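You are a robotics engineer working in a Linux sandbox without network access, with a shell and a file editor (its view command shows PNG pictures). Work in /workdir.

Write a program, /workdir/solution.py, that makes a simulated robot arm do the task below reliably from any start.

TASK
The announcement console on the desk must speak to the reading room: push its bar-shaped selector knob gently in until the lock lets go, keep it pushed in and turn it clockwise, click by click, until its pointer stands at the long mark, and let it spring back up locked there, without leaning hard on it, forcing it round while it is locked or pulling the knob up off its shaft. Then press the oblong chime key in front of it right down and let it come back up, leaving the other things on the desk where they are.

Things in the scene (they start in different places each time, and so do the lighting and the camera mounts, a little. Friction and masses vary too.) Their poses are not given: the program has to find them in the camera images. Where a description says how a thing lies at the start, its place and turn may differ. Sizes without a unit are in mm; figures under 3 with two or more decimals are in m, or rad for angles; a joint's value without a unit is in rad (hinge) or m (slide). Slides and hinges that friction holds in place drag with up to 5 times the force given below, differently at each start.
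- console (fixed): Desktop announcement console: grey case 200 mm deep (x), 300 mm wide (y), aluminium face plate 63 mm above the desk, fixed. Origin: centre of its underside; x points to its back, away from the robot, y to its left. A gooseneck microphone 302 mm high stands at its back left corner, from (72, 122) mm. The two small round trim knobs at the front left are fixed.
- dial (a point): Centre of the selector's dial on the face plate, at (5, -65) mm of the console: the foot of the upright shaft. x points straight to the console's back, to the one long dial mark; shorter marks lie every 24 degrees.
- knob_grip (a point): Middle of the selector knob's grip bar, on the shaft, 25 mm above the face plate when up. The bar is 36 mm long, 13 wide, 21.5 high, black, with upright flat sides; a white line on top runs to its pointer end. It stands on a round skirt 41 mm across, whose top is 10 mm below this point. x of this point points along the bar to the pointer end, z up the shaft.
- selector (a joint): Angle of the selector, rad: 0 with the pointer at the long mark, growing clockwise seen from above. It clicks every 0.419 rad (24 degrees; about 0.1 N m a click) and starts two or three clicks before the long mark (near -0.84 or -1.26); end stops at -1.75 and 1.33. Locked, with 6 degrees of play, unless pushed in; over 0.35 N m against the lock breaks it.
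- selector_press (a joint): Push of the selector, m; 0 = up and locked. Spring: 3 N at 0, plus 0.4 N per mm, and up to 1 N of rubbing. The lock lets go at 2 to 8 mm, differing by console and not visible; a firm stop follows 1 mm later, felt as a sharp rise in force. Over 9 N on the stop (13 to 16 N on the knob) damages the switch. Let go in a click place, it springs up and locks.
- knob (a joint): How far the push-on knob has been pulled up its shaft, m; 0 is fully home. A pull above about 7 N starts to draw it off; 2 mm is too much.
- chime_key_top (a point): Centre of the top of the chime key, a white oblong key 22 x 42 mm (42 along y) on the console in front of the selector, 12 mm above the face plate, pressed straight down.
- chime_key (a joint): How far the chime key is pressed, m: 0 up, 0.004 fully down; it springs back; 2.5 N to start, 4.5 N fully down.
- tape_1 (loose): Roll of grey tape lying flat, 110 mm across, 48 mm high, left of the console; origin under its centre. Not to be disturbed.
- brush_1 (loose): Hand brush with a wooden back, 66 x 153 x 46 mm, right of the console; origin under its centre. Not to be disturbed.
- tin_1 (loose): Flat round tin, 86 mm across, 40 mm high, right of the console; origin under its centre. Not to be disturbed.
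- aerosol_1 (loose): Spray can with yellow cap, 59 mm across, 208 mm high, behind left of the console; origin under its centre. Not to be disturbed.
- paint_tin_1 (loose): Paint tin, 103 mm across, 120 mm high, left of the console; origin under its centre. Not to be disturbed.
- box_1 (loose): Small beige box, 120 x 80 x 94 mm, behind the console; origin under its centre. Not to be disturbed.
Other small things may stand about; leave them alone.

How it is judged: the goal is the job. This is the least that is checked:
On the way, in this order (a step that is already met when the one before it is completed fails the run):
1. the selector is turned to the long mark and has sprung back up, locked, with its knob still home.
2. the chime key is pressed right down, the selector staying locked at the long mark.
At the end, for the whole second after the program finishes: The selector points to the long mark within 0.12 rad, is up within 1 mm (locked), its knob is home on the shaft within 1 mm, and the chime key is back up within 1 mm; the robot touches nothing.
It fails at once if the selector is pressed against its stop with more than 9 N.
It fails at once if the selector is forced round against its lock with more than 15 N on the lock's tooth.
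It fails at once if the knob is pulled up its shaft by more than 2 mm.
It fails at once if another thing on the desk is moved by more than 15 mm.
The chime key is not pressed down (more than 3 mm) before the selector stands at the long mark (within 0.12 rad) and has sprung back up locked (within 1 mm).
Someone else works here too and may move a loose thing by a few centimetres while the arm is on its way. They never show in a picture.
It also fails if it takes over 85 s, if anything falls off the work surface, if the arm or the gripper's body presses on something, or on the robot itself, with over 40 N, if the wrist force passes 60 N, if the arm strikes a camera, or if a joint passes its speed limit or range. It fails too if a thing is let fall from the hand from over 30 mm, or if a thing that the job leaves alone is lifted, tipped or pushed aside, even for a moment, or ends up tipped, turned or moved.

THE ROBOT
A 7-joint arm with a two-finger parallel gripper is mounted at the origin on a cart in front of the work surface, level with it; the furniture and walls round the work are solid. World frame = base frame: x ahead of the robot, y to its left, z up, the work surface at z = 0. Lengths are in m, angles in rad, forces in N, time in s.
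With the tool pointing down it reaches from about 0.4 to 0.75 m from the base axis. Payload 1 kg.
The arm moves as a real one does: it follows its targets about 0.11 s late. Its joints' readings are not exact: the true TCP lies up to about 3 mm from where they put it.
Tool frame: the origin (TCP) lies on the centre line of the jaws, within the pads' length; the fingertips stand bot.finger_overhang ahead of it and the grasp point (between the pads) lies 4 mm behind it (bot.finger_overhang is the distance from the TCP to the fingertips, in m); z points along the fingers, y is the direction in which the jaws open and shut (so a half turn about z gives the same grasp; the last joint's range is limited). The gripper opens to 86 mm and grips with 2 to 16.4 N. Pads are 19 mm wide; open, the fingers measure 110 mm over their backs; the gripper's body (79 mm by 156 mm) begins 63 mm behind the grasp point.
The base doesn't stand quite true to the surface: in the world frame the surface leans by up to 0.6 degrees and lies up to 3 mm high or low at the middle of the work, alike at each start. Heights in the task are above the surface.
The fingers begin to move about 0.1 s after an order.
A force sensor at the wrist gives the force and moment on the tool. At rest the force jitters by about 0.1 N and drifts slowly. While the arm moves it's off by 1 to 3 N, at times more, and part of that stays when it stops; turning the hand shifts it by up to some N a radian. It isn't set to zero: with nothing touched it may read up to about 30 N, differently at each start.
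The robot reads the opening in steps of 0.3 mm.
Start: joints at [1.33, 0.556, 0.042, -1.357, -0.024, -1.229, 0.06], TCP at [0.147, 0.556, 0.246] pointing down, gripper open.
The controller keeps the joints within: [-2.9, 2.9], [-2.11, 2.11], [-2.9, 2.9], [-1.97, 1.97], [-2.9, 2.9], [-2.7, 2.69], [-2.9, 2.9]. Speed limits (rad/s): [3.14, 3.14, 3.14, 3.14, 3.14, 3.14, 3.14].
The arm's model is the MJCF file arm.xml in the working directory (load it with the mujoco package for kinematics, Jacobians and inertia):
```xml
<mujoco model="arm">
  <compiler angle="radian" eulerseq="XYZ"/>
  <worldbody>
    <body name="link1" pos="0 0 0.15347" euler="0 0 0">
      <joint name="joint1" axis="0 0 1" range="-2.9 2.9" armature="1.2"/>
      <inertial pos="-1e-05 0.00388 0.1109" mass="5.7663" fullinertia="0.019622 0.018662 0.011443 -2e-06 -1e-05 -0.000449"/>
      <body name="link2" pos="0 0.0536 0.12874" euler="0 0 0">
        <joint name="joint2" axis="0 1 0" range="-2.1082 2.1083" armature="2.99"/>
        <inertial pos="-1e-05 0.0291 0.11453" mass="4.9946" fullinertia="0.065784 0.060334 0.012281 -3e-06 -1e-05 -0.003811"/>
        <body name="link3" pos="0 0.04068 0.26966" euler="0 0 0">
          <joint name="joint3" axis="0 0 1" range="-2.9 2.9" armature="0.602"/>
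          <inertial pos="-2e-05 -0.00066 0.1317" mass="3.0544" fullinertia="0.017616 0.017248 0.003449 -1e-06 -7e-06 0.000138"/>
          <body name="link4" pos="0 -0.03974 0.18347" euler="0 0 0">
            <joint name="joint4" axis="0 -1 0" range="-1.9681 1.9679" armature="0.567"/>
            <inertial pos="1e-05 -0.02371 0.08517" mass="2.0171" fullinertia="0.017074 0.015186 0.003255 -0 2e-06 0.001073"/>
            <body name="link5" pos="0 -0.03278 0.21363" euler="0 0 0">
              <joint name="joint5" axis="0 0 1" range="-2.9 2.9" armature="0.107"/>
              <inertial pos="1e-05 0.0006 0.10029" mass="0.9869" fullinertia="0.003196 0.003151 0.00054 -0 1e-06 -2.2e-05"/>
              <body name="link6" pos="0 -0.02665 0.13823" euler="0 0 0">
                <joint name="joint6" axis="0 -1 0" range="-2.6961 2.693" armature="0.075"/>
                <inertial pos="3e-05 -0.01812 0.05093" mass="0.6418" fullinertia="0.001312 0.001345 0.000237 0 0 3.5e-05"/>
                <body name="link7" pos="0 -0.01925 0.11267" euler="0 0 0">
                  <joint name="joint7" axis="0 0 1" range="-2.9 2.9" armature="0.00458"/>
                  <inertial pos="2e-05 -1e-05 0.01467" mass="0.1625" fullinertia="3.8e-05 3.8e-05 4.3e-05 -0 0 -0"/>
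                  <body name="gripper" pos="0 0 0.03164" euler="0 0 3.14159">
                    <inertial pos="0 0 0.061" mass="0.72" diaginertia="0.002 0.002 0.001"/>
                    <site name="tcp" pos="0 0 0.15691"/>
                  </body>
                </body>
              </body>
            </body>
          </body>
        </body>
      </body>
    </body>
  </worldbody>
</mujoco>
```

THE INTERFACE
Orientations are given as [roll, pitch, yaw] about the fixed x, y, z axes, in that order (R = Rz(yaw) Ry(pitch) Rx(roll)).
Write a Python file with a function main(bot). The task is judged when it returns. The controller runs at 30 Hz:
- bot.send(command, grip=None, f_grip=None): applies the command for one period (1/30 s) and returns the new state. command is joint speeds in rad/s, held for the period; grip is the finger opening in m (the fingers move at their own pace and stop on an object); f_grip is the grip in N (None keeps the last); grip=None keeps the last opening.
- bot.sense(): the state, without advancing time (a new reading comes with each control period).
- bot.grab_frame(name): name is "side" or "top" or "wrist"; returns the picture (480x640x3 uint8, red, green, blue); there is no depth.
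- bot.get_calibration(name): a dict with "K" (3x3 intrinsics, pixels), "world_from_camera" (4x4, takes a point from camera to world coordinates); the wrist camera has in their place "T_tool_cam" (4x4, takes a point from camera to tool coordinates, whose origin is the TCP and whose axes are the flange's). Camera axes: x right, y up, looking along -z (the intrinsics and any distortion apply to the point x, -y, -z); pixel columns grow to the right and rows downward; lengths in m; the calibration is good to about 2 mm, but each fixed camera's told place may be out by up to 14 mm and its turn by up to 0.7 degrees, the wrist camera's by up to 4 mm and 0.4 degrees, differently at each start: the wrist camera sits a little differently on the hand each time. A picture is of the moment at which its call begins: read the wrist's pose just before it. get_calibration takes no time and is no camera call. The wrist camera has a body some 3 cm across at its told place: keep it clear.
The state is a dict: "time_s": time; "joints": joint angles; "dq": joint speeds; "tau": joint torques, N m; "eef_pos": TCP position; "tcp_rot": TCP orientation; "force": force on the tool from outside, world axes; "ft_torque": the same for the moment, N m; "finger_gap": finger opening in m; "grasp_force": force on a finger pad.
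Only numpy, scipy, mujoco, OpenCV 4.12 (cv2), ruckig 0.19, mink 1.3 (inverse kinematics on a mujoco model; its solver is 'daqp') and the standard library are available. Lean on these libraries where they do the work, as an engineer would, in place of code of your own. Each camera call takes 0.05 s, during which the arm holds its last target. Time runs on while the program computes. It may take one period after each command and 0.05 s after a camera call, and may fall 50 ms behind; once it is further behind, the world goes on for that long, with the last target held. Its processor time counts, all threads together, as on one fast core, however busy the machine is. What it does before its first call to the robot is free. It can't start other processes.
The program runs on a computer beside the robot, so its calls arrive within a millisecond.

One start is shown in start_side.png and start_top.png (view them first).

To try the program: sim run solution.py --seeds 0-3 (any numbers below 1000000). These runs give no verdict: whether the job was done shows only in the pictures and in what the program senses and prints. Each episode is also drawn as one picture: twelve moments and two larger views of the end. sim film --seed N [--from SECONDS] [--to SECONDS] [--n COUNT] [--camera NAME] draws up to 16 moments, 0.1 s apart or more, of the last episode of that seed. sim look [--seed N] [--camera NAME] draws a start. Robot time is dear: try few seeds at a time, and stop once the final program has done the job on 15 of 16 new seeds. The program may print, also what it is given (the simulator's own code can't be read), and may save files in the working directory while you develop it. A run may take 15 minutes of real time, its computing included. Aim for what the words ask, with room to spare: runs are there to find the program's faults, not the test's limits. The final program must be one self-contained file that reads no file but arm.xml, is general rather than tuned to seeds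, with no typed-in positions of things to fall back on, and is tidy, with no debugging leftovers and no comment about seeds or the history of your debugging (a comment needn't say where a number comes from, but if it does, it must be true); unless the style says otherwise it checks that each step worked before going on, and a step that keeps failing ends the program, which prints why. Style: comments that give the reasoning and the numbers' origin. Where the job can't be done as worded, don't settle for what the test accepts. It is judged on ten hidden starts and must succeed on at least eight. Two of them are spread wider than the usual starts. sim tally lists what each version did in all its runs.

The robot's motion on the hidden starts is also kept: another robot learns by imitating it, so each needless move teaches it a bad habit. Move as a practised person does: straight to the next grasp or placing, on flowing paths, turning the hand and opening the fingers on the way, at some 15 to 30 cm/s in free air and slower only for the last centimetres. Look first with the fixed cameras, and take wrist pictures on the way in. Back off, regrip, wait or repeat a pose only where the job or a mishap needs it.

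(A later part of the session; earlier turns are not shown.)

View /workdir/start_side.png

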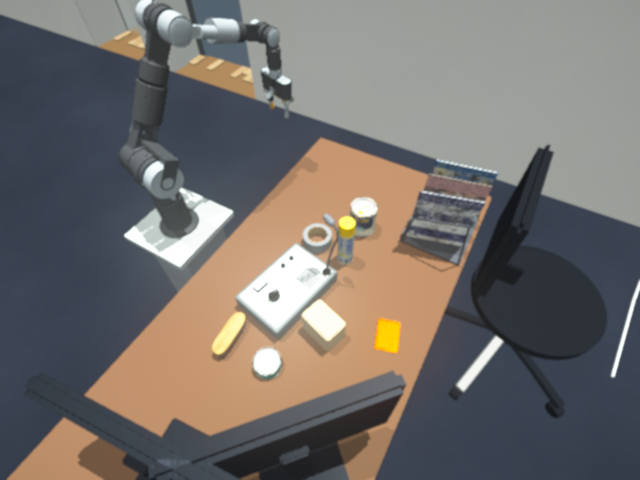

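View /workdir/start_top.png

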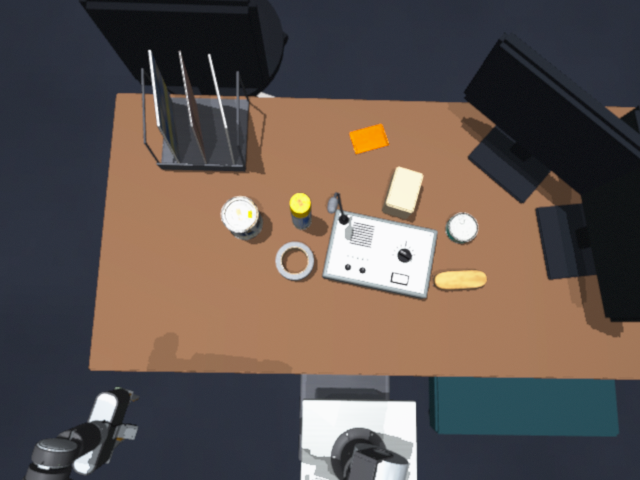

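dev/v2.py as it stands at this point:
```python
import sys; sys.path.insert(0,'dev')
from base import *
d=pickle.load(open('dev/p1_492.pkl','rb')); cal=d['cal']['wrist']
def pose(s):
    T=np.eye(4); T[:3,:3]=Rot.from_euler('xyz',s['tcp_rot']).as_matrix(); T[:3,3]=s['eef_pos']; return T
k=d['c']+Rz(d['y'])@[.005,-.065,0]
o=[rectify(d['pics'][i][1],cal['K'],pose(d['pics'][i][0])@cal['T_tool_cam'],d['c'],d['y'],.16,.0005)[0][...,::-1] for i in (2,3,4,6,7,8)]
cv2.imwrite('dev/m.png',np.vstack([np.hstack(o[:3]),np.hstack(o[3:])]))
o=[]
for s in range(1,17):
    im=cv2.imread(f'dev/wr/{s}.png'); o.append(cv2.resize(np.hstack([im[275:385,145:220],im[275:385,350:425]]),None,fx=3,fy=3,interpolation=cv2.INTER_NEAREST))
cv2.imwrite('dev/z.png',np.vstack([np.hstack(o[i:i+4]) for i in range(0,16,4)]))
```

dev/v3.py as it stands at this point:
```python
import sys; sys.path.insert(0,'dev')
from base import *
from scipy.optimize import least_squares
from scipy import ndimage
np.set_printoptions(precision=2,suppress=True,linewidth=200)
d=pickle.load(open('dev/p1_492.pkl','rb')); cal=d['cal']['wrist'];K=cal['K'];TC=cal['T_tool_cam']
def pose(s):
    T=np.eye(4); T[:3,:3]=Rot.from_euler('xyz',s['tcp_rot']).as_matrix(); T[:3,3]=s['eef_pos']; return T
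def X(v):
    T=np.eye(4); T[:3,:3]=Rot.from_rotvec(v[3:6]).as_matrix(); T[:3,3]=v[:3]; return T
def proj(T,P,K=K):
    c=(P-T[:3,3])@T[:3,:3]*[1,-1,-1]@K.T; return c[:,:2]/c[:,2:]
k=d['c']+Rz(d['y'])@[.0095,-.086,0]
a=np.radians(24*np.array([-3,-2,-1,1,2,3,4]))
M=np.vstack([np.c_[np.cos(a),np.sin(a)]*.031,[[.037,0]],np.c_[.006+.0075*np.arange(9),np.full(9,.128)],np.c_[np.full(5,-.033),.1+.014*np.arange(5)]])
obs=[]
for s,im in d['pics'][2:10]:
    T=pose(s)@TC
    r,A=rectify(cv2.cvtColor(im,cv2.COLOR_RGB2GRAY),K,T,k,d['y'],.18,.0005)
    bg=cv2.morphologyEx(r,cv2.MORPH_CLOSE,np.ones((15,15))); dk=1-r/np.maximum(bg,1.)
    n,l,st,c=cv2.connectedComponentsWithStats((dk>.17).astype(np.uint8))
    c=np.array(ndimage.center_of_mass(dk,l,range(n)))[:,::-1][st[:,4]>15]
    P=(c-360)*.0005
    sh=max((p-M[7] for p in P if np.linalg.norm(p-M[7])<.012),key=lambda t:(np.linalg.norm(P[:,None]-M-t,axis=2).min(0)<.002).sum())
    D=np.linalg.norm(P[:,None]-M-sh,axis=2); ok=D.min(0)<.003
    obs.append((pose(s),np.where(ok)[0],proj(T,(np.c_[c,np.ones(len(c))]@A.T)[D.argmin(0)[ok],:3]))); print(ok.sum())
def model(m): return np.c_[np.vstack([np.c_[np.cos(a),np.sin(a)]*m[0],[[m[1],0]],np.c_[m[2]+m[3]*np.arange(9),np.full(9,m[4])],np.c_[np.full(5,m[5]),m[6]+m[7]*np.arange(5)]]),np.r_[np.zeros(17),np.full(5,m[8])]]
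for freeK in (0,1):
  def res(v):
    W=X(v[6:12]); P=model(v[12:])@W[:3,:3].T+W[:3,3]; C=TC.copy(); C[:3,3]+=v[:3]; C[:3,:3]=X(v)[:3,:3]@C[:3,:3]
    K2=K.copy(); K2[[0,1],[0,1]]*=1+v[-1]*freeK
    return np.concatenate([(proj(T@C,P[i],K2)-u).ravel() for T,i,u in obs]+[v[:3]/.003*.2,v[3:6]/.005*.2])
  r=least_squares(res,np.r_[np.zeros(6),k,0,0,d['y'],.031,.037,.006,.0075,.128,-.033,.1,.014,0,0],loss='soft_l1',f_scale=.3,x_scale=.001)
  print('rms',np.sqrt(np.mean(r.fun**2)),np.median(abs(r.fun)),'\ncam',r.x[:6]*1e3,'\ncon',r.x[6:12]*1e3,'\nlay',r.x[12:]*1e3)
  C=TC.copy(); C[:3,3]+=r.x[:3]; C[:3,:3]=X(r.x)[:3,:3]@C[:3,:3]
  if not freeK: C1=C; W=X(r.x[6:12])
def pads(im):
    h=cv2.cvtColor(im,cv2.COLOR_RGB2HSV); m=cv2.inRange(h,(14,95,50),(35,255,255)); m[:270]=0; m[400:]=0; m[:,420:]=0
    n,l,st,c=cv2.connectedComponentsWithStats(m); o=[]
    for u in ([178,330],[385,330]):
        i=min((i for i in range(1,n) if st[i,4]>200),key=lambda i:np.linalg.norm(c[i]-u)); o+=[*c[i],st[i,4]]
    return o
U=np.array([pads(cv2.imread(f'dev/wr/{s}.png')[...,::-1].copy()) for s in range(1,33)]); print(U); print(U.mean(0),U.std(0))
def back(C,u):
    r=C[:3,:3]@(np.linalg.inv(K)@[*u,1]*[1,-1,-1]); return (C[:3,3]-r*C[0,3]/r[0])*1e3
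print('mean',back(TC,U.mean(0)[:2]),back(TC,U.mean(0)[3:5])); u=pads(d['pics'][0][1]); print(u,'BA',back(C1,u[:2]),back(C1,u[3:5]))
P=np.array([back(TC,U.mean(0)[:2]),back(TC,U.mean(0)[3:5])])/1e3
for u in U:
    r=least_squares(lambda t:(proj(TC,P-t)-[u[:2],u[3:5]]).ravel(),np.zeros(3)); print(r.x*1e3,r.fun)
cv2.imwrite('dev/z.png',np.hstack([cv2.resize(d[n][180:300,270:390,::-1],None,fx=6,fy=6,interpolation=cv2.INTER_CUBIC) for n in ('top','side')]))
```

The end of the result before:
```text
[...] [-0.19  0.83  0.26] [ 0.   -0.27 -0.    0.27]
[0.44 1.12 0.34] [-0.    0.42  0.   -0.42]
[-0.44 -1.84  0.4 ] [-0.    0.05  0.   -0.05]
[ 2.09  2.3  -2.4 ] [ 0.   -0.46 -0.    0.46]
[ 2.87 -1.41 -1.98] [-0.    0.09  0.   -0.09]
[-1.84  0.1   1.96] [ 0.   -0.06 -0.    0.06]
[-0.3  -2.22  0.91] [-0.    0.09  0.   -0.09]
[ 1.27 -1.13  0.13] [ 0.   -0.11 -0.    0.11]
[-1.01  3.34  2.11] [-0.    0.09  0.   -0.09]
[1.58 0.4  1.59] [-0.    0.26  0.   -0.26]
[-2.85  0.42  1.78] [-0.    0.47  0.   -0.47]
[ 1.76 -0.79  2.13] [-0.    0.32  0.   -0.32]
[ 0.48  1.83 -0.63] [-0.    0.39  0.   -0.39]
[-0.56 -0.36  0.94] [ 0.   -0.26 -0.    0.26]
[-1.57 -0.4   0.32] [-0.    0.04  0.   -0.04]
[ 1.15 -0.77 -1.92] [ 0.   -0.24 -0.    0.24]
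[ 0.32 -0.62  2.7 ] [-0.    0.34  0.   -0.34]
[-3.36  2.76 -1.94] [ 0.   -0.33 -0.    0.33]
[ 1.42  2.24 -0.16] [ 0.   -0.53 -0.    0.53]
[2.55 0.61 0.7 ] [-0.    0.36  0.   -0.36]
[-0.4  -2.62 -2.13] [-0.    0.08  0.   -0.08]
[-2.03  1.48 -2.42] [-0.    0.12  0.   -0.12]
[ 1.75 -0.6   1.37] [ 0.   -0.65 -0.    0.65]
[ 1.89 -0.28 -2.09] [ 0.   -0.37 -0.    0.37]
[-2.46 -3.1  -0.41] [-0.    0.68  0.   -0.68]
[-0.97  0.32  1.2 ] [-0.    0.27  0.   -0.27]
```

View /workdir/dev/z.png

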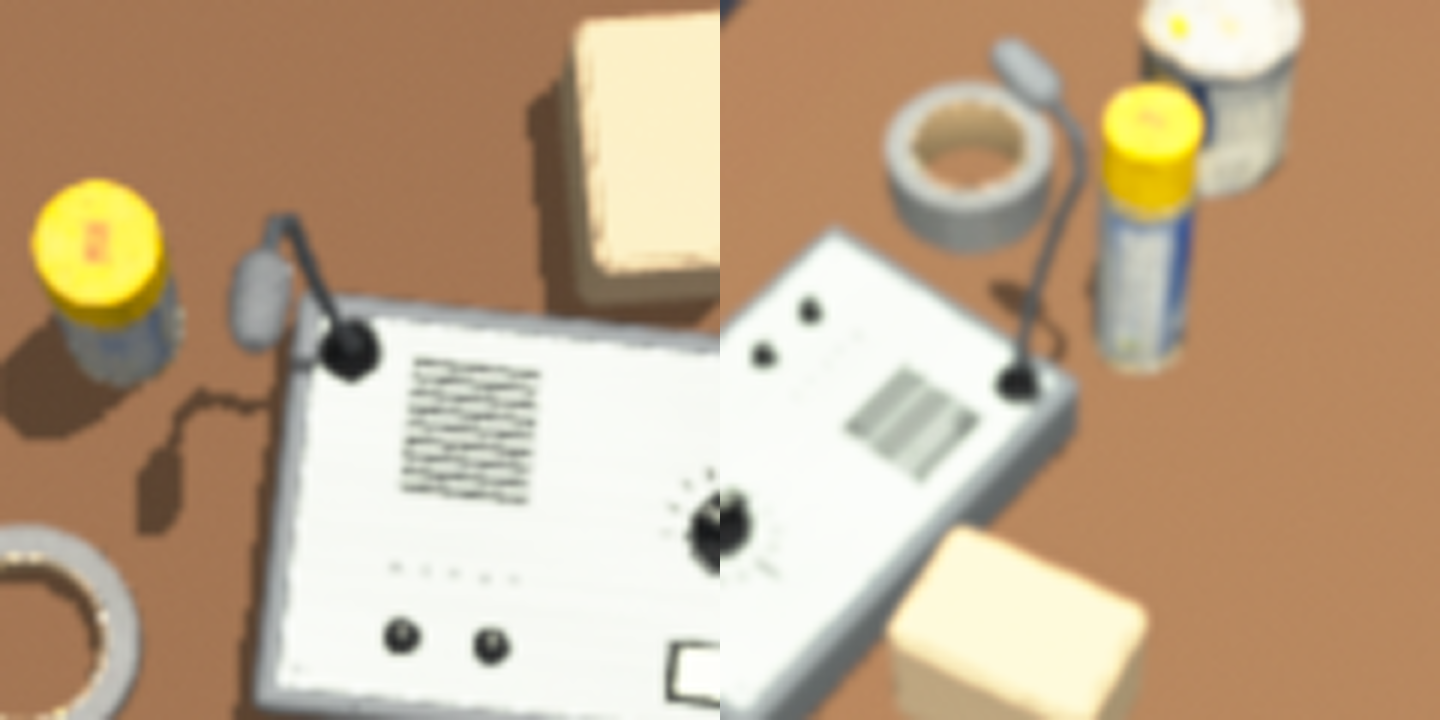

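```bash
cd /workdir; cat > dev/v4.py <<'E'
import io,contextlib
with contextlib.redirect_stdout(io.StringIO()): exec(open('dev/v3.py').read())
c=d['cal']
def tri(a,b):
    f=lambda p:np.r_[proj(c['top']['world_from_camera'],p[None],c['top']['K'])[0]-[270+a[0]/6,180+a[1]/6],proj(c['side']['world_from_camera'],p[None],c['side']['K'])[0]-[270+(b[0]-720)/6,180+b[1]/6]]
    return least_squares(f,[.5,.1,.2]).x
foot=tri((350,350),(1018,383))
for n,a,b in (('tip',(255,350),(998,42)),('bend',(287,220),(1080,170))): print(n,Rz(-d['y'])@(tri(a,b)-foot)*1e3)
o=[]
for i in (3,4,6,8):
    s,im=d['pics'][i]; o.append(np.vstack([rectify(im,K,pose(s)@C1,W[:3,3]+[0,0,.03575],-.1184+1.257,.03,.000125)[0],rectify(im,K,pose(s)@C1,W[:3,3]+Rz(-.1184)@[-.067,0,0],-.1184,.03,.000125)[0]]))
o=np.hstack(o)[...,::-1].copy(); o[240::481,::4]=(0,0,255); o[::4,240::481]=(0,0,255)
cv2.imwrite('dev/z.png',o)
E
python dev/v4.py
```

View /workdir/dev/z.png

```text
tip [-42.51  37.65 241.79]
bend [ 21.49  31.37 187.85]
```

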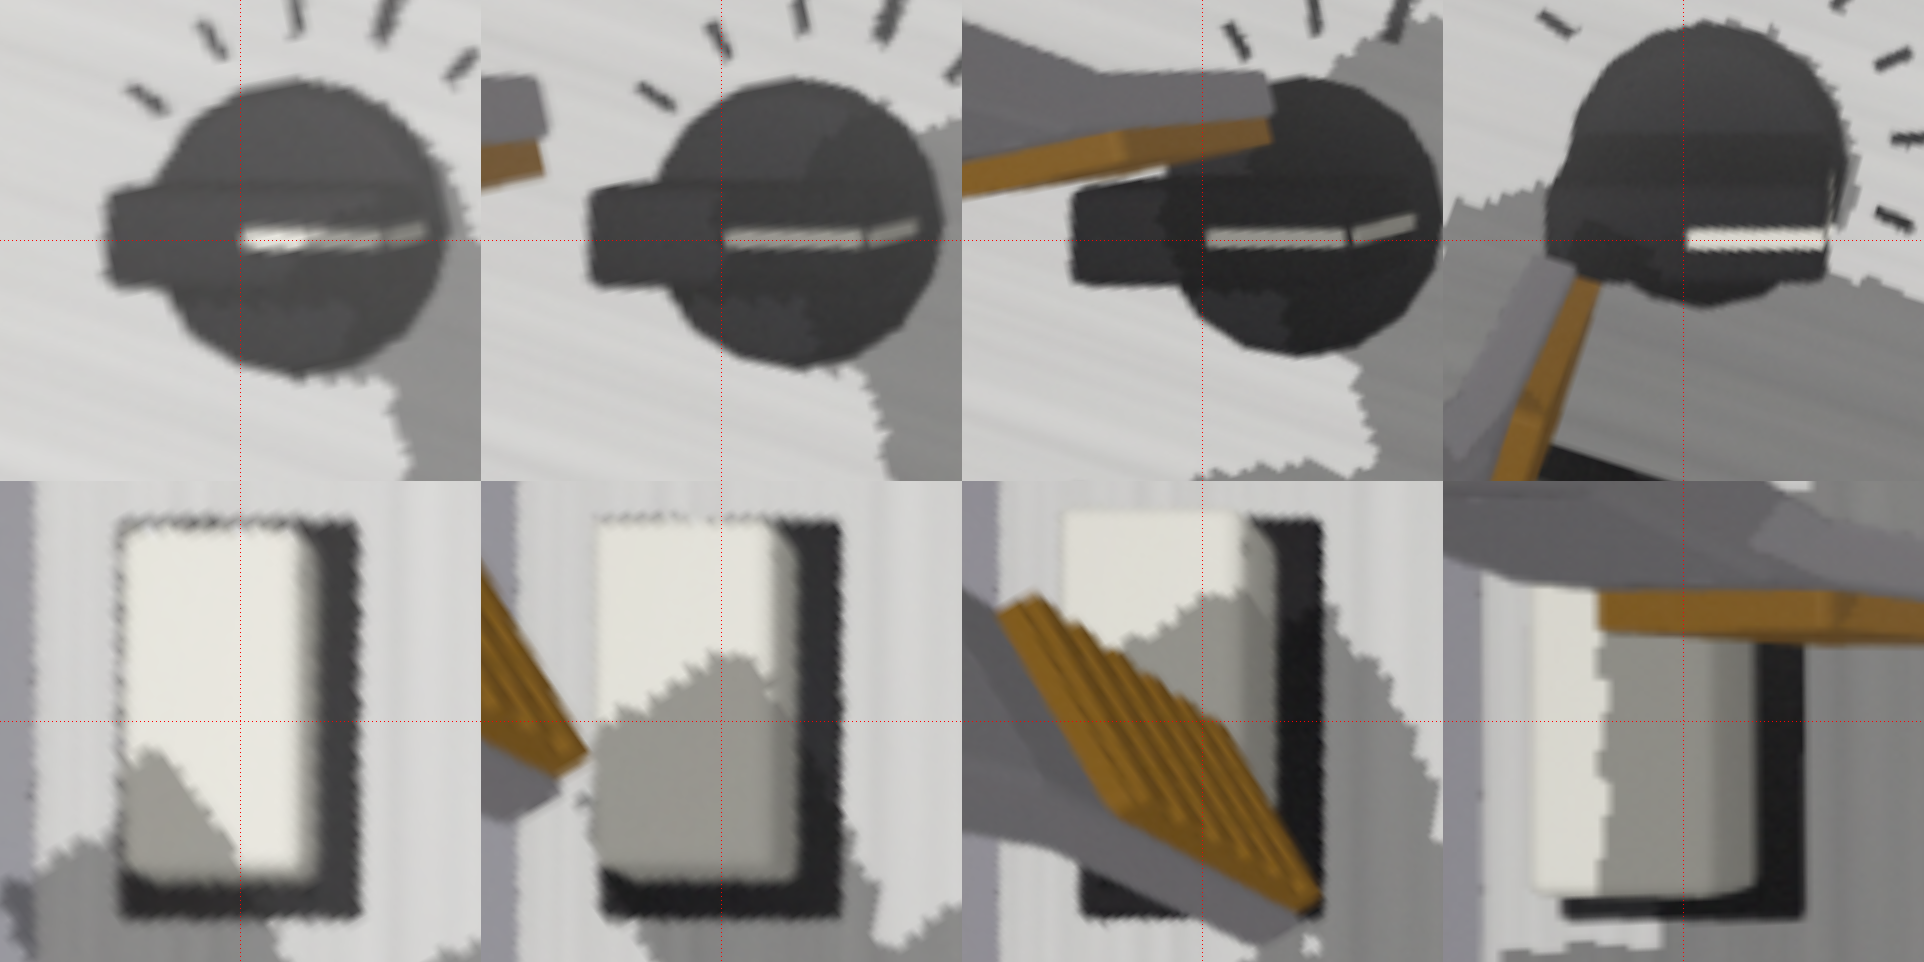

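```bash
cd /workdir; cat > solution.py <<'E'
"""Set the announcement console's selector to the long mark, then sound the chime.

The top camera finds the console to a few centimetres. Wrist pictures taken on the
way in place the dial to about a millimetre and show the pointer and the key. The
hand grips the bar, pushes until it feels the stop (the one sure sign that the lock
has let go), turns, and opens while still down, so that the knob springs up by
itself and is never pulled. A picture confirms this before the key is pressed.

Units are m, rad, N and s. "Given" marks a number from the task description.
"""
import itertools

import cv2
import mink
import mujoco
import numpy as np
import ruckig
from scipy import ndimage
from scipy.optimize import least_squares
from scipy.spatial.transform import Rotation

cv2.setNumThreads(1)  # the time of all threads is charged, so more gain nothing

DT = 1 / 30
UP = np.array([0.0, 0.0, 1.0])

# The console (given). Heights are above the face plate unless they end in _Z.
CASE_SIZE = np.array([0.200, 0.300])
PLATE_Z = 0.063
DIAL_ON_CASE = np.array([0.005, -0.065, 0.0])
BAR_TOP = 0.025 + 0.0215 / 2
BAR_WIDTH = 0.013
CLICK = np.radians(24)
SPRING_RATE = 400.0
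KEY_TOP = 0.012
KEY_TRAVEL = 0.004
MICROPHONE_Z = 0.302
SPRAY_CAN_Z = 0.208

# The console's design in the dial's frame (x to the long mark), measured in pictures.
# Centres of the dark flat markings: short marks, long mark, grille slots, lamps.
MARKINGS = np.array(
    [[0.030 * np.cos(k * CLICK), 0.030 * np.sin(k * CLICK), 0] for k in (-3, -2, -1, 1, 2, 3, 4)]
    + [[0.0353, 0, 0]]
    + [[0.005 + 0.0075 * k, 0.127, 0] for k in range(9)]
    + [[-0.033, 0.099 + 0.014 * k, 0] for k in range(5)])
MICROPHONE = np.array([[0.067, 0.187, 0], [0.088, 0.218, 0], [0.025, 0.225, 0]])  # foot, bend, tip
LINE_START = 0.0004  # the white line begins this far from the shaft
KEY_SURROUND = np.array([0.030, 0.050])  # black frame round the key, 4 mm wide

# The robot.
START_JOINTS = np.array([1.33, 0.556, 0.042, -1.357, -0.024, -1.229, 0.06])  # given
OPEN_GAP = 0.034  # 10 mm to spare on each side of the bar, and quick to shut
GRIP_FORCE = 16.0  # across 19 mm pads this is 0.3 N m: three times a click
TIPS_ON_BAR = 0.022  # 14 mm of the bar between the pads, 7 mm clear of the skirt


class StepFailed(Exception):
    """A step did not work; the message says why."""


# ---------------------------------------------------------------- geometry

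def frame(position, rpy):
    pose = np.eye(4)
    pose[:3, :3] = Rotation.from_euler("xyz", rpy).as_matrix()
    pose[:3, 3] = position
    return pose


def transform(pose, points):
    return np.asarray(points) @ pose[:3, :3].T + pose[:3, 3]


def heading(pose):
    return np.arctan2(pose[1, 0], pose[0, 0])


class Picture:
    """An image together with the camera that took it."""

    def __init__(self, image, intrinsics, pose):
        self.image = image
        self.grey = cv2.cvtColor(image, cv2.COLOR_RGB2GRAY)
        self.eye = pose[:3, 3]
        self.matrix = intrinsics @ np.diag([1, -1, -1]) @ np.linalg.inv(pose)[:3]

    def project(self, points):
        pixels = transform(self.matrix, points)
        return pixels[..., :2] / pixels[..., 2:]

    def brightness(self, points):
        pixels = self.project(points)
        return ndimage.map_coordinates(self.grey, [pixels[..., 1], pixels[..., 0]],
                                       output=float, order=1)

    def flatten(self, plane, low, high, cell, colour=False):
        """True-to-scale view of a frame's xy plane: pixel (u, v) is low + cell * (u, v)."""
        grid = np.array([[cell, 0, low[0]], [0, cell, low[1]], [0, 0, 0], [0, 0, 1]])
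        size = tuple(int(n) for n in np.rint(np.subtract(high, low) / cell))
        return cv2.warpPerspective(self.image if colour else self.grey,
                                   self.matrix @ plane @ grid, size,
                                   flags=cv2.INTER_LINEAR | cv2.WARP_INVERSE_MAP)


# ---------------------------------------------------------------- seeing

def darkness(grey, width):
    """How dark things narrower than `width` pixels are; a ratio, so shadows cancel."""
    around = cv2.morphologyEx(grey, cv2.MORPH_CLOSE, np.ones((width, width), np.uint8))
    return (around - grey).astype(np.float32) / np.maximum(around, 1)


def find_console(picture):
    """Rough frame of the dial from a fixed camera.

    The console is the colourless rectangle of the case's size that has a dark knob
    where the dial belongs. Glare and tinted light shift the colours, so several
    thresholds are tried and the best fit in size wins.
    """
    low, cell = np.array([0.22, -0.55]), 0.003
    view = picture.flatten(frame(PLATE_Z * UP, [0, 0, 0]), low, [1.0, 0.6], cell, colour=True)
    hsv = cv2.cvtColor(view, cv2.COLOR_RGB2HSV)
    disc = cv2.getStructuringElement(cv2.MORPH_ELLIPSE, (43, 43))  # wider than any neighbour
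    turn = np.linspace(0, 2 * np.pi, 16, endpoint=False)
    ring = np.c_[np.cos(turn), np.sin(turn), 0 * turn]
    found = []
    for saturation in (25, 40, 60):
        mask = cv2.inRange(hsv, (0, 0, 70), (180, saturation, 255))
        outlines, _ = cv2.findContours(mask, cv2.RETR_EXTERNAL, cv2.CHAIN_APPROX_SIMPLE)
        cv2.drawContours(mask, outlines, -1, 255, cv2.FILLED)
        mask = cv2.morphologyEx(mask, cv2.MORPH_OPEN, disc)
        for outline in cv2.findContours(mask, cv2.RETR_EXTERNAL, cv2.CHAIN_APPROX_SIMPLE)[0]:
            centre, size, angle = cv2.minAreaRect(outline)
            if size[0] > size[1]:
                size, angle = size[::-1], angle + 90
            yaw = np.radians((angle + 90) % 180 - 90)  # its back is away from the robot
            dial = frame([*(low + cell * np.array(centre)), PLATE_Z], [0, 0, yaw])
            dial[:3, 3] = transform(dial, DIAL_ON_CASE)
            misfit = np.abs(cell * np.array(size) - CASE_SIZE).max()
            knob, plate = (np.median(picture.brightness(transform(dial, radius * ring)))
                           for radius in (0.010, 0.042))
            if misfit < 0.035 and knob < 0.8 * plate:
                found.append((misfit, dial))
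    if not found:
        raise StepFailed("the console is not to be seen")
    return min(found, key=lambda candidate: candidate[0])[1]


def correct_mount(image, intrinsics, mount, gap):
    """Shift the wrist camera's told pose until the orange pads lie where they are seen.

    The told pose may be 4 mm out, too much for gripping a rigid shaft. The pads'
    centres in the tool frame are the mean over pictures with many different mounts.
    """
    picture = Picture(image, intrinsics, mount)
    pads = np.array([[0, side * (gap / 2 + 0.0009), -0.0107] for side in (-1, 1)])
    orange = cv2.inRange(cv2.cvtColor(image, cv2.COLOR_RGB2HSV), (14, 95, 50), (35, 255, 255))
    _, _, stats, centres = cv2.connectedComponentsWithStats(orange)
    centres = centres[stats[:, cv2.CC_STAT_AREA] > 600]  # the smaller pad covers some 900 px
    seen = centres[np.linalg.norm(centres[:, None] - picture.project(pads), axis=2).argmin(0)]
    fit = least_squares(lambda shift: (picture.project(pads - shift) - seen).ravel(), np.zeros(3))
    if np.linalg.norm(fit.x) > 0.008 or np.abs(fit.fun).max() > 2:
        print("The pads are not clear in the wrist picture; using the camera's told pose.")
        return mount
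    return frame(fit.x, [0, 0, 0]) @ mount


def find_dial(picture, guess):
    """Exact frame of the dial, from the face plate's markings in a wrist picture."""
    low, cell = np.array([-0.08, -0.08]), 0.0006
    dark = darkness(picture.flatten(guess, low, [0.115, 0.21], cell), 13)
    count, labels, stats, _ = cv2.connectedComponentsWithStats((dark > 0.15).astype(np.uint8))
    rows, columns = np.nonzero(labels)
    mass, u, v = (np.bincount(labels[rows, columns], dark[rows, columns] * factor, count)[1:]
                  for factor in (1, columns, rows))
    spots = (low + cell * np.c_[u / mass, v / mass])[stats[1:, cv2.CC_STAT_AREA] >= 12]
    if len(spots) < 12:
        raise StepFailed("the face plate's markings are not to be seen")

    # The guess is good in heading but up to 3 cm out in place. Each pairing of a spot
    # with a marking votes for a shift; the shift that explains most markings wins.
    pairings = spots[:, None] - MARKINGS[:, :2]
    shifts = pairings[np.linalg.norm(pairings, axis=2) < 0.05]
    if len(shifts) == 0:
        raise StepFailed("the face plate is not where it was expected")
    misses, nearest = KDTree(spots).query(shifts[:, None] + MARKINGS[:, :2])
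    best = np.minimum(misses, 0.004).sum(1).argmin()
    used, nearest = misses[best] < 0.003, nearest[best]
    pixels = picture.project(transform(guess, np.c_[spots, np.zeros(len(spots))]))

    def residuals(pose):
        predicted = picture.project(transform(frame(pose[:3], pose[3:]), MARKINGS[used]))
        # The plate is level within about a degree, which counts like a pixel here.
        return np.r_[(predicted - pixels[nearest[used]]).ravel(), pose[3:5] / 0.017]

    pose = np.r_[transform(guess, [*shifts[best], 0]), 0, 0, heading(guess)]
    for _ in range(2):  # the second round leaves out markings cut by a finger or shadow
        pose = least_squares(residuals, pose, loss="soft_l1", f_scale=0.4, x_scale="jac",
                             max_nfev=10).x
        dial = frame(pose[:3], pose[3:])
        misses, nearest = KDTree(pixels).query(picture.project(transform(dial, MARKINGS)))
        used = misses < 1.2
    if used.sum() < 12 or used[:8].sum() < 4:
        raise StepFailed("the markings seen do not fit the face plate")
    return dial


def find_pointer(picture, dial):
    """Angle of the white line on the bar, anticlockwise from the long mark."""
    angles = np.radians(np.arange(-80, 105, 0.5))  # between the end stops
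    along = np.c_[np.cos(angles), np.sin(angles), 0 * angles][:, None]
    line = along * np.linspace(0.005, 0.015, 11)[:, None] + BAR_TOP * UP
    right, middle, left = (picture.brightness(transform(dial, line + side * np.cross(UP, along)))
                           for side in (-0.0035, 0, 0.0035))
    # Bright with black on both sides, which no edge of the plate or of a shadow is.
    contrast = ((middle - np.maximum(left, right)) / (middle.max() + 1)).mean(1)
    if contrast.max() < 0.05:
        raise StepFailed("the knob's pointer is not to be seen")
    weights = np.maximum(contrast - contrast.max() / 2, 0)
    weights[np.abs(angles - angles[contrast.argmax()]) > CLICK] = 0
    return np.average(angles, weights=weights)


def knob_depth(picture, dial, pointer):
    """How far the knob is down: seen aslant, the white line's start slides as it sinks."""
    along = np.array([np.cos(pointer), np.sin(pointer), 0])
    radii = np.linspace(-0.004, 0.010, 141)
    profile = picture.brightness(transform(dial, radii[:, None] * along + BAR_TOP * UP))
    rise = ndimage.gaussian_filter1d(np.log(profile + 1), 4, order=1)
    start = radii[find_peaks(rise, height=rise.max() / 2)[0][:1]]
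    if len(start) == 0:
        raise StepFailed("the knob's height is not to be seen")
    eye = transform(np.linalg.inv(dial), picture.eye)
    return (start[0] - LINE_START) * (eye[2] - BAR_TOP) / (eye @ along)


def find_key(picture, dial):
    """Centre of the key's top in the dial's frame, from the black frame round it."""
    low, cell = np.array([-0.105, -0.060]), 0.001
    dark = darkness(picture.flatten(dial, low, [-0.025, 0.060], cell), 11)
    columns, rows = np.rint(KEY_SURROUND / cell).astype(int)
    pattern = np.ones((rows, columns), np.float32)
    pattern[4:-4, 4:-4] = 0
    pattern = np.pad(pattern, 3)
    _, score, _, corner = cv2.minMaxLoc(cv2.matchTemplate(dark, pattern, cv2.TM_CCOEFF_NORMED))
    if score < 0.3:  # low, because the key itself hides up to two sides of the frame
        raise StepFailed("the chime key is not to be seen")
    return np.r_[low + cell * (corner + (np.array(pattern.shape[::-1]) - 1) / 2), KEY_TOP]


# ---------------------------------------------------------------- moving

def timed(start, goal, speed, acceleration, start_velocity=None, end_velocity=None):
    """Jerk-limited positions and velocities from start to goal, one per period."""
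    count = len(start)
    request, trajectory = ruckig.InputParameter(count), ruckig.Trajectory(count)
    request.current_position, request.target_position = list(start), list(goal)
    request.max_velocity, request.max_acceleration = list(speed), list(acceleration)
    request.max_jerk = [limit / 0.12 for limit in acceleration]  # ramps as long as the arm's lag
    if start_velocity is not None:
        request.current_velocity = list(start_velocity)
    if end_velocity is not None:
        request.target_velocity = list(end_velocity)
    ruckig.Ruckig(count).calculate(request, trajectory)
    for tick in range(1, int(np.ceil(trajectory.duration / DT)) + 1):
        position, velocity, _ = trajectory.at_time(tick * DT)
        yield np.array(position), np.array(velocity)


def plan_sweep(start, end, dial):
    """Shortest smooth curve that passes the tall things and comes down onto `end`."""
    u = np.linspace(0, 1, 120)[:, None]
    bezier = np.hstack([(1 - u) ** 3, 3 * u * (1 - u) ** 2, 3 * u ** 2 * (1 - u), u ** 3])
    microphone = transform(dial, MICROPHONE)[:, :2]
    middle = (start + end) / 2
    outward = np.r_[middle[:2], 0] / np.linalg.norm(middle[:2])

    def cost(curve):
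        z = curve[:, 2]
        apart = np.linalg.norm(curve[:, None, :2] - microphone, axis=2).min(1)
        # The hand's body with its camera (from 67 mm above the TCP) reaches 105 mm
        # sideways and the fingers 35 mm. Add 60 mm for the microphone's own thickness
        # and the fixed camera's error, or pass 35 mm above it.
        body = np.minimum(0.165 - apart, MICROPHONE_Z + 0.035 - (z + 0.067))
        fingers = np.minimum(0.095 - apart, MICROPHONE_Z + 0.035 - z)
        # Loose things may be moved, so stay above the tallest until over the console.
        between = ((np.linalg.norm(curve[:, :2] - start[:2], axis=1) > 0.12)
                   & (np.linalg.norm(curve[:, :2] - end[:2], axis=1) > 0.12))
        loose = (SPRAY_CAN_Z + 0.045 - z) * between
        # Shoulder to wrist (arm.xml: 282 mm above the base, 301 mm above the TCP)
        # must stay between the folded and the stretched elbow.
        span = np.linalg.norm(curve + (0.301 - 0.282) * UP, axis=1)
        faults = np.maximum([body, fingers, loose, 0.47 - span, span - 0.79], 0).max(1).sum()
        return np.linalg.norm(np.diff(curve, axis=0), axis=1).sum() + 30 * faults

    curves = (bezier @ [start, np.r_[middle[:2], height] + bow * outward, end + drop * UP, end]
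              for height, bow, drop in itertools.product(
                  (0.28, 0.34, 0.40, 0.48), (0.1, 0.05, 0, -0.05, -0.1, -0.2), (0.11, 0.17, 0.24)))
    return min(curves, key=cost)


class Arm:
    """Steers the downward-pointing hand by targets (x, y, z, yaw)."""

    def __init__(self, bot):
        model = mujoco.MjModel.from_xml_path("arm.xml")
        model.jnt_range[:] += [0.03, -0.03]  # keep off the joints' ends
        model.jnt_range[3, 1] = -0.25  # and off the stretched elbow's singularity
        self.configuration = mink.Configuration(model)
        # Place outweighs attitude, so at the edge of its reach the hand leans a little.
        self.hand = mink.FrameTask("tcp", "site", position_cost=1.0, orientation_cost=0.03)
        # Holding joint 3 uses up the spare degree of freedom and keeps the elbow up.
        self.elbow = mink.PostureTask(model, cost=[0, 0, 0.1, 0, 0, 0, 0])
        self.limits = [mink.ConfigurationLimit(model)]

        self.bot, self.state = bot, bot.sense()
        # Speeds are summed onto the controller's own target. That begins at the given
        # start, from which the arm sags some 6 mm for its first half second.
        joints = self.state["joints"]
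        at_start = np.abs(joints - START_JOINTS).max() < 0.02
        self.configuration.update(START_JOINTS if at_start else joints)
        self.elbow.set_target_from_configuration(self.configuration)
        tcp = self.configuration.get_transform_frame_to_world("tcp", "site").as_matrix()
        self.target, self.velocity = np.r_[tcp[:3, 3], heading(tcp)], np.zeros(4)
        self.gap, self.grip_force = None, GRIP_FORCE

        calibration = bot.get_calibration("wrist")
        self.intrinsics = calibration["K"]
        self.mount = correct_mount(bot.grab_frame("wrist"), self.intrinsics,
                                   calibration["T_tool_cam"], self.state["finger_gap"])

    def step(self, target, velocity=None):
        """Command one target for one period."""
        self.target = np.array(target)
        self.velocity = np.zeros(4) if velocity is None else velocity
        self.hand.set_target(mink.SE3.from_matrix(frame(target[:3], [np.pi, 0, target[3]])))
        before = self.configuration.q
        for _ in range(2):
            speeds = mink.solve_ik(self.configuration, [self.hand, self.elbow], DT, "daqp",
                                   damping=1e-6, limits=self.limits)
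            speeds /= max(1, np.abs(speeds).max())  # two rounds: 2 of the 3.14 rad/s at most
            self.configuration.integrate_inplace(speeds, DT)
        self.state = self.bot.send((self.configuration.q - before) / DT, self.gap, self.grip_force)

    def creep(self, velocity):
        velocity = np.array(velocity, float)
        self.step(self.target + velocity * DT, velocity)

    def path_to(self, goal, end_velocity=None):
        """Targets that carry on from the present motion to `goal`."""
        return timed(self.target, goal, [0.25, 0.25, 0.2, 1.5], [1.0, 1.0, 1.0, 5.0],
                     self.velocity, end_velocity)

    def move(self, goal, end_velocity=None):
        for target, velocity in self.path_to(goal, end_velocity):
            self.step(target, velocity)

    def tips_at(self, dial, point, pointer=0.0):
        """Target that puts the fingertips at a point of the dial's frame."""
        return np.r_[transform(dial, point) + self.bot.finger_overhang * UP,
                     heading(dial) + pointer]

    def picture(self):
        state = self.bot.sense()
        pose = frame(state["eef_pos"], state["tcp_rot"]) @ self.mount
        return Picture(self.bot.grab_frame("wrist"), self.intrinsics, pose)

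    @property
    def height(self):
        return self.state["eef_pos"][2]

    @property
    def load(self):
        """Force on the tool and moment about the vertical, with the sensor's offset."""
        return np.r_[self.state["force"], self.state["ft_torque"][2]]


# ---------------------------------------------------------------- the job

def first_look(bot):
    for camera in ("top", "side"):
        calibration = bot.get_calibration(camera)
        try:
            return find_console(Picture(bot.grab_frame(camera), calibration["K"],
                                        calibration["world_from_camera"]))
        except StepFailed as reason:
            print(f"{camera} camera: {reason}.")
    raise StepFailed("neither fixed camera shows the console")


def approach(arm, dial):
    """Sweep to just above the knob, looking on the way; gives dial, pointer and key."""
    hover = (BAR_TOP + 0.025) * UP
    start, end = arm.target, arm.tips_at(dial, hover, 2.5 * CLICK)  # two or three clicks
    curve = plan_sweep(start[:3], end[:3], dial)
    distance = np.r_[0, np.cumsum(np.linalg.norm(np.diff(curve, axis=0), axis=1))]
    sweep = CubicSpline(distance, np.c_[curve, np.interp(distance, distance[[0, -1]],
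                                                         [start[3], end[3]])])
    arm.gap = OPEN_GAP
    # 13 cm before the end the whole plate is in view, with room left to bend the path.
    for (covered,), (speed,) in timed([0], [distance[-1] - 0.13], [0.3], [0.8], None, [0.18]):
        arm.step(sweep(covered), sweep(covered, 1) * speed)
    picture = arm.picture()
    dial = find_dial(picture, dial)
    pointer, key = find_pointer(picture, dial), find_key(picture, dial)
    arm.move(arm.tips_at(dial, hover, pointer), [0, 0, -0.07, 0])
    picture = arm.picture()
    dial = find_dial(picture, dial)
    return dial, find_pointer(picture, dial), key


def grip_bar(arm, dial, pointer):
    """Go down round the bar and grip it; gives the force sensor's reading when free."""
    arm.move(arm.tips_at(dial, TIPS_ON_BAR * UP, pointer))
    arm.gap = 0.0
    free, held = [], 0
    for _ in range(45):
        arm.step(arm.target)
        if arm.state["finger_gap"] > BAR_WIDTH + 0.006:
            free.append(arm.load)
        held = held + 1 if arm.state["grasp_force"] > GRIP_FORCE / 2 else 0
        if held == 3:
            break
    if held < 3 or abs(arm.state["finger_gap"] - BAR_WIDTH) > 0.003:
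        raise StepFailed("the fingers did not shut on the bar")
    return np.mean(free[-3:], axis=0)


def push_in(arm, zero):
    top = arm.height
    while top - arm.target[2] < 0.014:
        arm.creep([0, 0, -0.004, 0])
        if (arm.load - zero)[2] > 5.5 + SPRING_RATE * (top - arm.height):
            return
    raise StepFailed("no stop")


def turn(arm, zero, angle):
    for _ in range(10):
        arm.step(arm.target)
    start = arm.target
    for (turned,), _ in timed([0], [angle], [0.8], [1.5]):
        arm.step(start + [0, 0, 0, turned])
        if abs((arm.load - zero)[3]) > 0.28:
            raise StepFailed("locked")
    for _ in range(10):
        arm.step(arm.target)


def let_go(arm, dial):
    arm.gap = OPEN_GAP
    for _ in range(30):
        arm.step(arm.target)
        if arm.state["finger_gap"] > BAR_WIDTH + 0.004:
            break
    arm.move(arm.tips_at(dial, [-0.008, 0, TIPS_ON_BAR + 0.006]), [-0.05, 0, 0.02, 0])


def press_key(arm, dial, key):
    for target, velocity in arm.path_to(arm.tips_at(dial, key + 0.012 * UP), [0, 0, -0.03, 0]):
        arm.step(target, velocity)
        if np.linalg.norm(arm.state["eef_pos"][:2] - dial[:2, 3]) > 0.032:
            arm.gap = 0.0
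    arm.gap = 0.0
    arm.move(arm.tips_at(dial, key + 0.003 * UP), [0, 0, -0.01, 0])
    zero = arm.load
    for _ in range(45):
        arm.creep([0, 0, -0.01, 0])
        if (arm.load - zero)[2] > 8:
            break
    arm.move(arm.tips_at(dial, key + 0.04 * UP))


def main(bot):
    arm = Arm(bot)
    dial, pointer, key = approach(arm, first_look(bot))
    print(dial[:3, 3], heading(dial), pointer, key)
    zero = grip_bar(arm, dial, pointer)
    push_in(arm, zero)
    turn(arm, zero, -pointer)
    let_go(arm, dial)
    picture = arm.picture()
    dial = find_dial(picture, dial)
    pointer = find_pointer(picture, dial)
    print(dial[:3, 3], heading(dial), pointer, knob_depth(picture, dial, pointer))
    press_key(arm, dial, key)
E
sed -i 's/^from scipy.optimize import least_squares/from scipy.interpolate import CubicSpline\nfrom scipy.optimize import least_squares\nfrom scipy.signal import find_peaks\nfrom scipy.spatial import KDTree/' solution.py
cat > dev/shim.py <<'E'

_main = main
def main(bot):
    import pickle, sys, time
    log, pics = [], []
    class B:
        finger_overhang = bot.finger_overhang
        sense = staticmethod(bot.sense); get_calibration = staticmethod(bot.get_calibration)
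        def grab_frame(s, n):
            st = bot.sense(); im = bot.grab_frame(n); pics.append((n, st, im, bot.get_calibration(n))); return im
        def send(s, c, g=None, f=None):
            st = bot.send(c, g, f); fr = sys._getframe(1); a = fr.f_locals['self']
            while fr.f_code.co_name in ('step', 'move', 'creep'): fr = fr.f_back
            log.append(dict(st, tgt=a.target.copy(), tag=fr.f_code.co_name, qc=a.configuration.q)); return st
    try: _main(B())
    finally:
        name = 'dev/log_%d.pkl' % (int(pics[1][2].sum()) % 1000000); print(name)
        pickle.dump((log, pics), open(name, 'wb'))
E
cat > dev/off.py <<'E'
import sys,time,pickle; sys.path.insert(0,'.')
from solution import *
np.set_printoptions(precision=4,suppress=True,linewidth=200)
d=pickle.load(open('dev/p1_492.pkl','rb')); c=d['cal']
t=time.time(); g=find_console(Picture(d['top'],c['top']['K'],c['top']['world_from_camera'])); print(g[:3,3],heading(g),time.time()-t)
try: g2=find_console(Picture(d['side'],c['side']['K'],c['side']['world_from_camera'])); print(g2[:3,3],heading(g2))
except StepFailed as e: print(e)
K=c['wrist']['K']; m=correct_mount(d['pics'][0][1],K,c['wrist']['T_tool_cam'],.0855)
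for s,im in d['pics'][2:]:
    t=time.time(); p=Picture(im,K,frame(s['eef_pos'],s['tcp_rot'])@m); D=find_dial(p,g); a=find_pointer(p,D)
    try: k=find_key(p,D)
    except StepFailed: k=None
    print(D[:3,3],D[:2,2],'%.4f %.3f %.4f'%(heading(D),a,knob_depth(p,D,a)),k,'%.3f'%(time.time()-t))
class Fake:
    finger_overhang=.008
    def __init__(s): s.q=START_JOINTS.copy(); s.v=0; s.lo=0; s.hi=-9
    def sense(s): return dict(joints=s.q,finger_gap=.0855)
    def get_calibration(s,n): return c[n]
    def grab_frame(s,n): return d['pics'][0][1]
    def send(s,v,*a): s.q=s.q+v*DT; s.v=max(s.v,abs(v).max()); s.lo=min(s.lo,s.q[3]); s.hi=max(s.hi,s.q[3])
for i in range(1,41):
    g=find_console(Picture(cv2.imread(f'dev/top/{i}.png')[...,::-1].copy(),c['top']['K'],np.array([[-0.0031,0.9839,-0.1788,0.3766],[-1.,-0.0025,0.0037,0.1451],[0.0032,0.1788,0.9839,1.3788],[0,0,0,1]])))
    b=Fake(); a=Arm(b); t=time.time(); cu=plan_sweep(a.target[:3],g[:3,3]+.07*UP,g); t=time.time()-t
    for p in cu: a.step(np.r_[p,1.3])
    print(i,g[:2,3],'%.2f len %.2f zmax %.2f t %.3f v %.2f j4 %.2f %.2f'%(heading(g),np.linalg.norm(np.diff(cu,axis=0),axis=1).sum(),cu[:,2].max(),t,b.v,b.lo,b.hi))
for r in (.46,.44,.42,.40,.38):
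    for _ in range(60): a.step([r,0,.08,0])
    T=a.configuration.get_transform_frame_to_world('tcp','site').as_matrix(); print(r,T[:3,3],T[:3,2],b.q)
E
python dev/off.py
```

```text
[ 0.4889 -0.0583  0.063 ] -0.12697272971419837 0.020396709442138672
[ 0.5106 -0.0907  0.063 ] -0.1364024505019509
[ 0.4961 -0.0807  0.0668] [-0.0004  0.0012] -0.1204 1.232 -0.0017 [-0.0675 -0.0005  0.012 ] 0.012
[ 0.4965 -0.0802  0.0665] [-0.0006  0.0011] -0.1197 1.225 -0.0009 [-0.0675 -0.0005  0.012 ] 0.010
[ 0.4967 -0.0799  0.0668] [-0.0009  0.0033] -0.1192 1.231 0.0000 [-0.0675 -0.0005  0.012 ] 0.011
[ 0.4969 -0.0797  0.0669] [-0.0028  0.0037] -0.1189 1.223 0.0000 [-0.0675 -0.0005  0.012 ] 0.011
[ 0.4972 -0.0795  0.0672] [-0.0059  0.0057] -0.1171 1.223 0.0000 [-0.0675 -0.0005  0.012 ] 0.012
[ 0.4968 -0.0789  0.0672] [-0.0075  0.0035] -0.1188 1.205 0.0002 [-0.0685 -0.0005  0.012 ] 0.012
[ 0.4967 -0.0784  0.067 ] [0.0021 0.0041] -0.1185 1.235 -0.0014 [-0.0675  0.0005  0.012 ] 0.011
[ 0.4967 -0.0784  0.067 ] [0.0004 0.0036] -0.1187 1.230 0.0000 [-0.0675 -0.0005  0.012 ] 0.011
[ 0.4967 -0.0784  0.0669] [0.0019 0.0034] -0.1193 1.232 -0.0007 [-0.0675 -0.0005  0.012 ] 0.011
1 [ 0.5345 -0.0545] -0.12 len 0.80 zmax 0.31 t 0.005 v 0.60 j4 -1.78 -1.36
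2 [ 0.5391 -0.0527] -0.13 len 0.80 zmax 0.31 t 0.005 v 0.60 j4 -1.78 -1.36
3 [ 0.5971 -0.1196] 0.17 len 0.92 zmax 0.32 t 0.005 v 0.81 j4 -1.81 -1.34
4 [0.4869 0.0944] 0.31 len 0.68 zmax 0.29 t 0.005 v 0.69 j4 -1.80 -1.36
5 [ 0.5441 -0.0402] -0.44 len 0.79 zmax 0.31 t 0.005 v 0.56 j4 -1.71 -1.36
6 [ 0.7151 -0.0576] 0.48 len 0.97 zmax 0.34 t 0.005 v 0.80 j4 -1.73 -0.84
7 [0.6356 0.0058] -0.16 len 0.81 zmax 0.30 t 0.005 v 0.54 j4 -1.59 -1.25
8 [0.5499 0.0844] 0.37 len 0.72 zmax 0.29 t 0.005 v 0.67 j4 -1.75 -1.36
9 [ 0.627  -0.0566] 0.16 len 0.87 zmax 0.29 t 0.005 v 0.80 j4 -1.79 -1.26
10 [ 0.6169 -0.023 ] 0.14 len 0.83 zmax 0.30 t 0.005 v 0.69 j4 -1.75 -1.33
11 [ 0.5174 -0.1937] -0.17 len 0.91 zmax 0.30 t 0.005 v 0.84 j4 -1.91 -1.36
12 [ 0.6173 -0.0345] -0.06 len 0.83 zmax 0.30 t 0.005 v 0.57 j4 -1.64 -1.32
13 [0.559  0.1449] 0.22 len 0.66 zmax 0.27 t 0.005 v 0.59 j4 -1.71 -1.36
14 [ 0.5751 -0.0551] 0.61 len 0.92 zmax 0.38 t 0.005 v 0.77 j4 -1.75 -1.36
15 [ 0.5822 -0.0492] -0.04 len 0.82 zmax 0.30 t 0.005 v 0.64 j4 -1.75 -1.36
16 [0.6759 0.0031] -0.18 len 0.84 zmax 0.30 t 0.005 v 0.56 j4 -1.56 -1.07
17 [0.5835 0.0285] 0.00 len 0.76 zmax 0.31 t 0.005 v 0.52 j4 -1.66 -1.36
18 [ 0.6665 -0.1052] -0.04 len 0.91 zmax 0.30 t 0.005 v 0.65 j4 -1.65 -1.08
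19 [0.6165 0.0555] 0.00 len 0.76 zmax 0.31 t 0.005 v 0.49 j4 -1.53 -1.33
20 [0.5833 0.0711] -0.14 len 0.72 zmax 0.27 t 0.005 v 0.47 j4 -1.63 -1.36
21 [0.5347 0.1113] 0.09 len 0.66 zmax 0.27 t 0.005 v 0.53 j4 -1.71 -1.36
22 [ 0.5305 -0.1349] 0.12 len 0.90 zmax 0.32 t 0.005 v 0.86 j4 -1.88 -1.36
23 [0.5569 0.1463] 0.23 len 0.66 zmax 0.27 t 0.005 v 0.59 j4 -1.71 -1.36
24 [ 0.5785 -0.0897] -0.36 len 0.85 zmax 0.30 t 0.005 v 0.61 j4 -1.72 -1.36
25 [ 0.5972 -0.0405] 0.07 len 0.83 zmax 0.30 t 0.005 v 0.72 j4 -1.78 -1.36
26 [ 0.562  -0.1217] 0.50 len 0.97 zmax 0.38 t 0.005 v 0.85 j4 -1.80 -1.36
27 [ 0.5985 -0.021 ] 0.00 len 0.81 zmax 0.30 t 0.005 v 0.59 j4 -1.71 -1.36
28 [0.5688 0.097 ] 0.46 len 0.74 zmax 0.30 t 0.005 v 0.80 j4 -1.81 -1.36
29 [ 0.6098 -0.1186] -0.54 len 0.89 zmax 0.30 t 0.005 v 0.65 j4 -1.71 -1.31
30 [0.7304 0.0123] 0.27 len 0.88 zmax 0.30 t 0.005 v 0.60 j4 -1.63 -0.77
31 [ 0.6662 -0.0396] 0.19 len 0.88 zmax 0.29 t 0.005 v 0.76 j4 -1.75 -1.10
32 [ 0.6632 -0.0233] -0.08 len 0.85 zmax 0.30 t 0.005 v 0.57 j4 -1.59 -1.13
33 [0.6236 0.0271] 0.19 len 0.80 zmax 0.30 t 0.005 v 0.63 j4 -1.71 -1.30
34 [0.5131 0.0976] 0.12 len 0.67 zmax 0.27 t 0.005 v 0.67 j4 -1.81 -1.36
35 [0.6232 0.0674] 0.35 len 0.78 zmax 0.29 t 0.005 v 0.66 j4 -1.70 -1.27
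36 [0.5018 0.0968] 0.07 len 0.66 zmax 0.27 t 0.005 v 0.68 j4 -1.82 -1.36
37 [ 0.4729 -0.1072] -0.27 len 0.82 zmax 0.30 t 0.005 v 0.65 j4 -1.86 -1.36
38 [0.612  0.0285] 0.38 len 0.81 zmax 0.30 t 0.005 v 0.85 j4 -1.83 -1.35
39 [0.6081 0.0887] 0.03 len 0.72 zmax 0.27 t 0.005 v 0.46 j4 -1.59 -1.33
40 [ 0.4739 -0.0783] -0.17 len 0.79 zmax 0.31 t 0.005 v 0.64 j4 -1.89 -1.36
0.46 [ 0.46 -0.    0.08] [-0.  0. -1.] [ 0.0221  0.5676  0.042  -1.9311 -0.0376 -0.6437  0.0876]
0.44 [0.4402 0.     0.08  ] [-0.0543  0.0119 -0.9985] [ 0.0158  0.5638  0.0403 -1.9381 -0.0108 -0.6937  0.059 ]
0.42 [0.4204 0.     0.0801] [-0.1173  0.0242 -0.9928] [ 0.0092  0.5663  0.0384 -1.9381  0.0126 -0.754   0.0331]
0.4 [0.4006 0.     0.0801] [-0.1819  0.0354 -0.9827] [ 0.0033  0.5721  0.0363 -1.9381  0.0305 -0.8135  0.0126]
0.38 [0.3808 0.     0.0802] [-0.2477  0.0458 -0.9678] [-0.0021  0.5813  0.0341 -1.9381  0.0446 -0.872  -0.0042]
```

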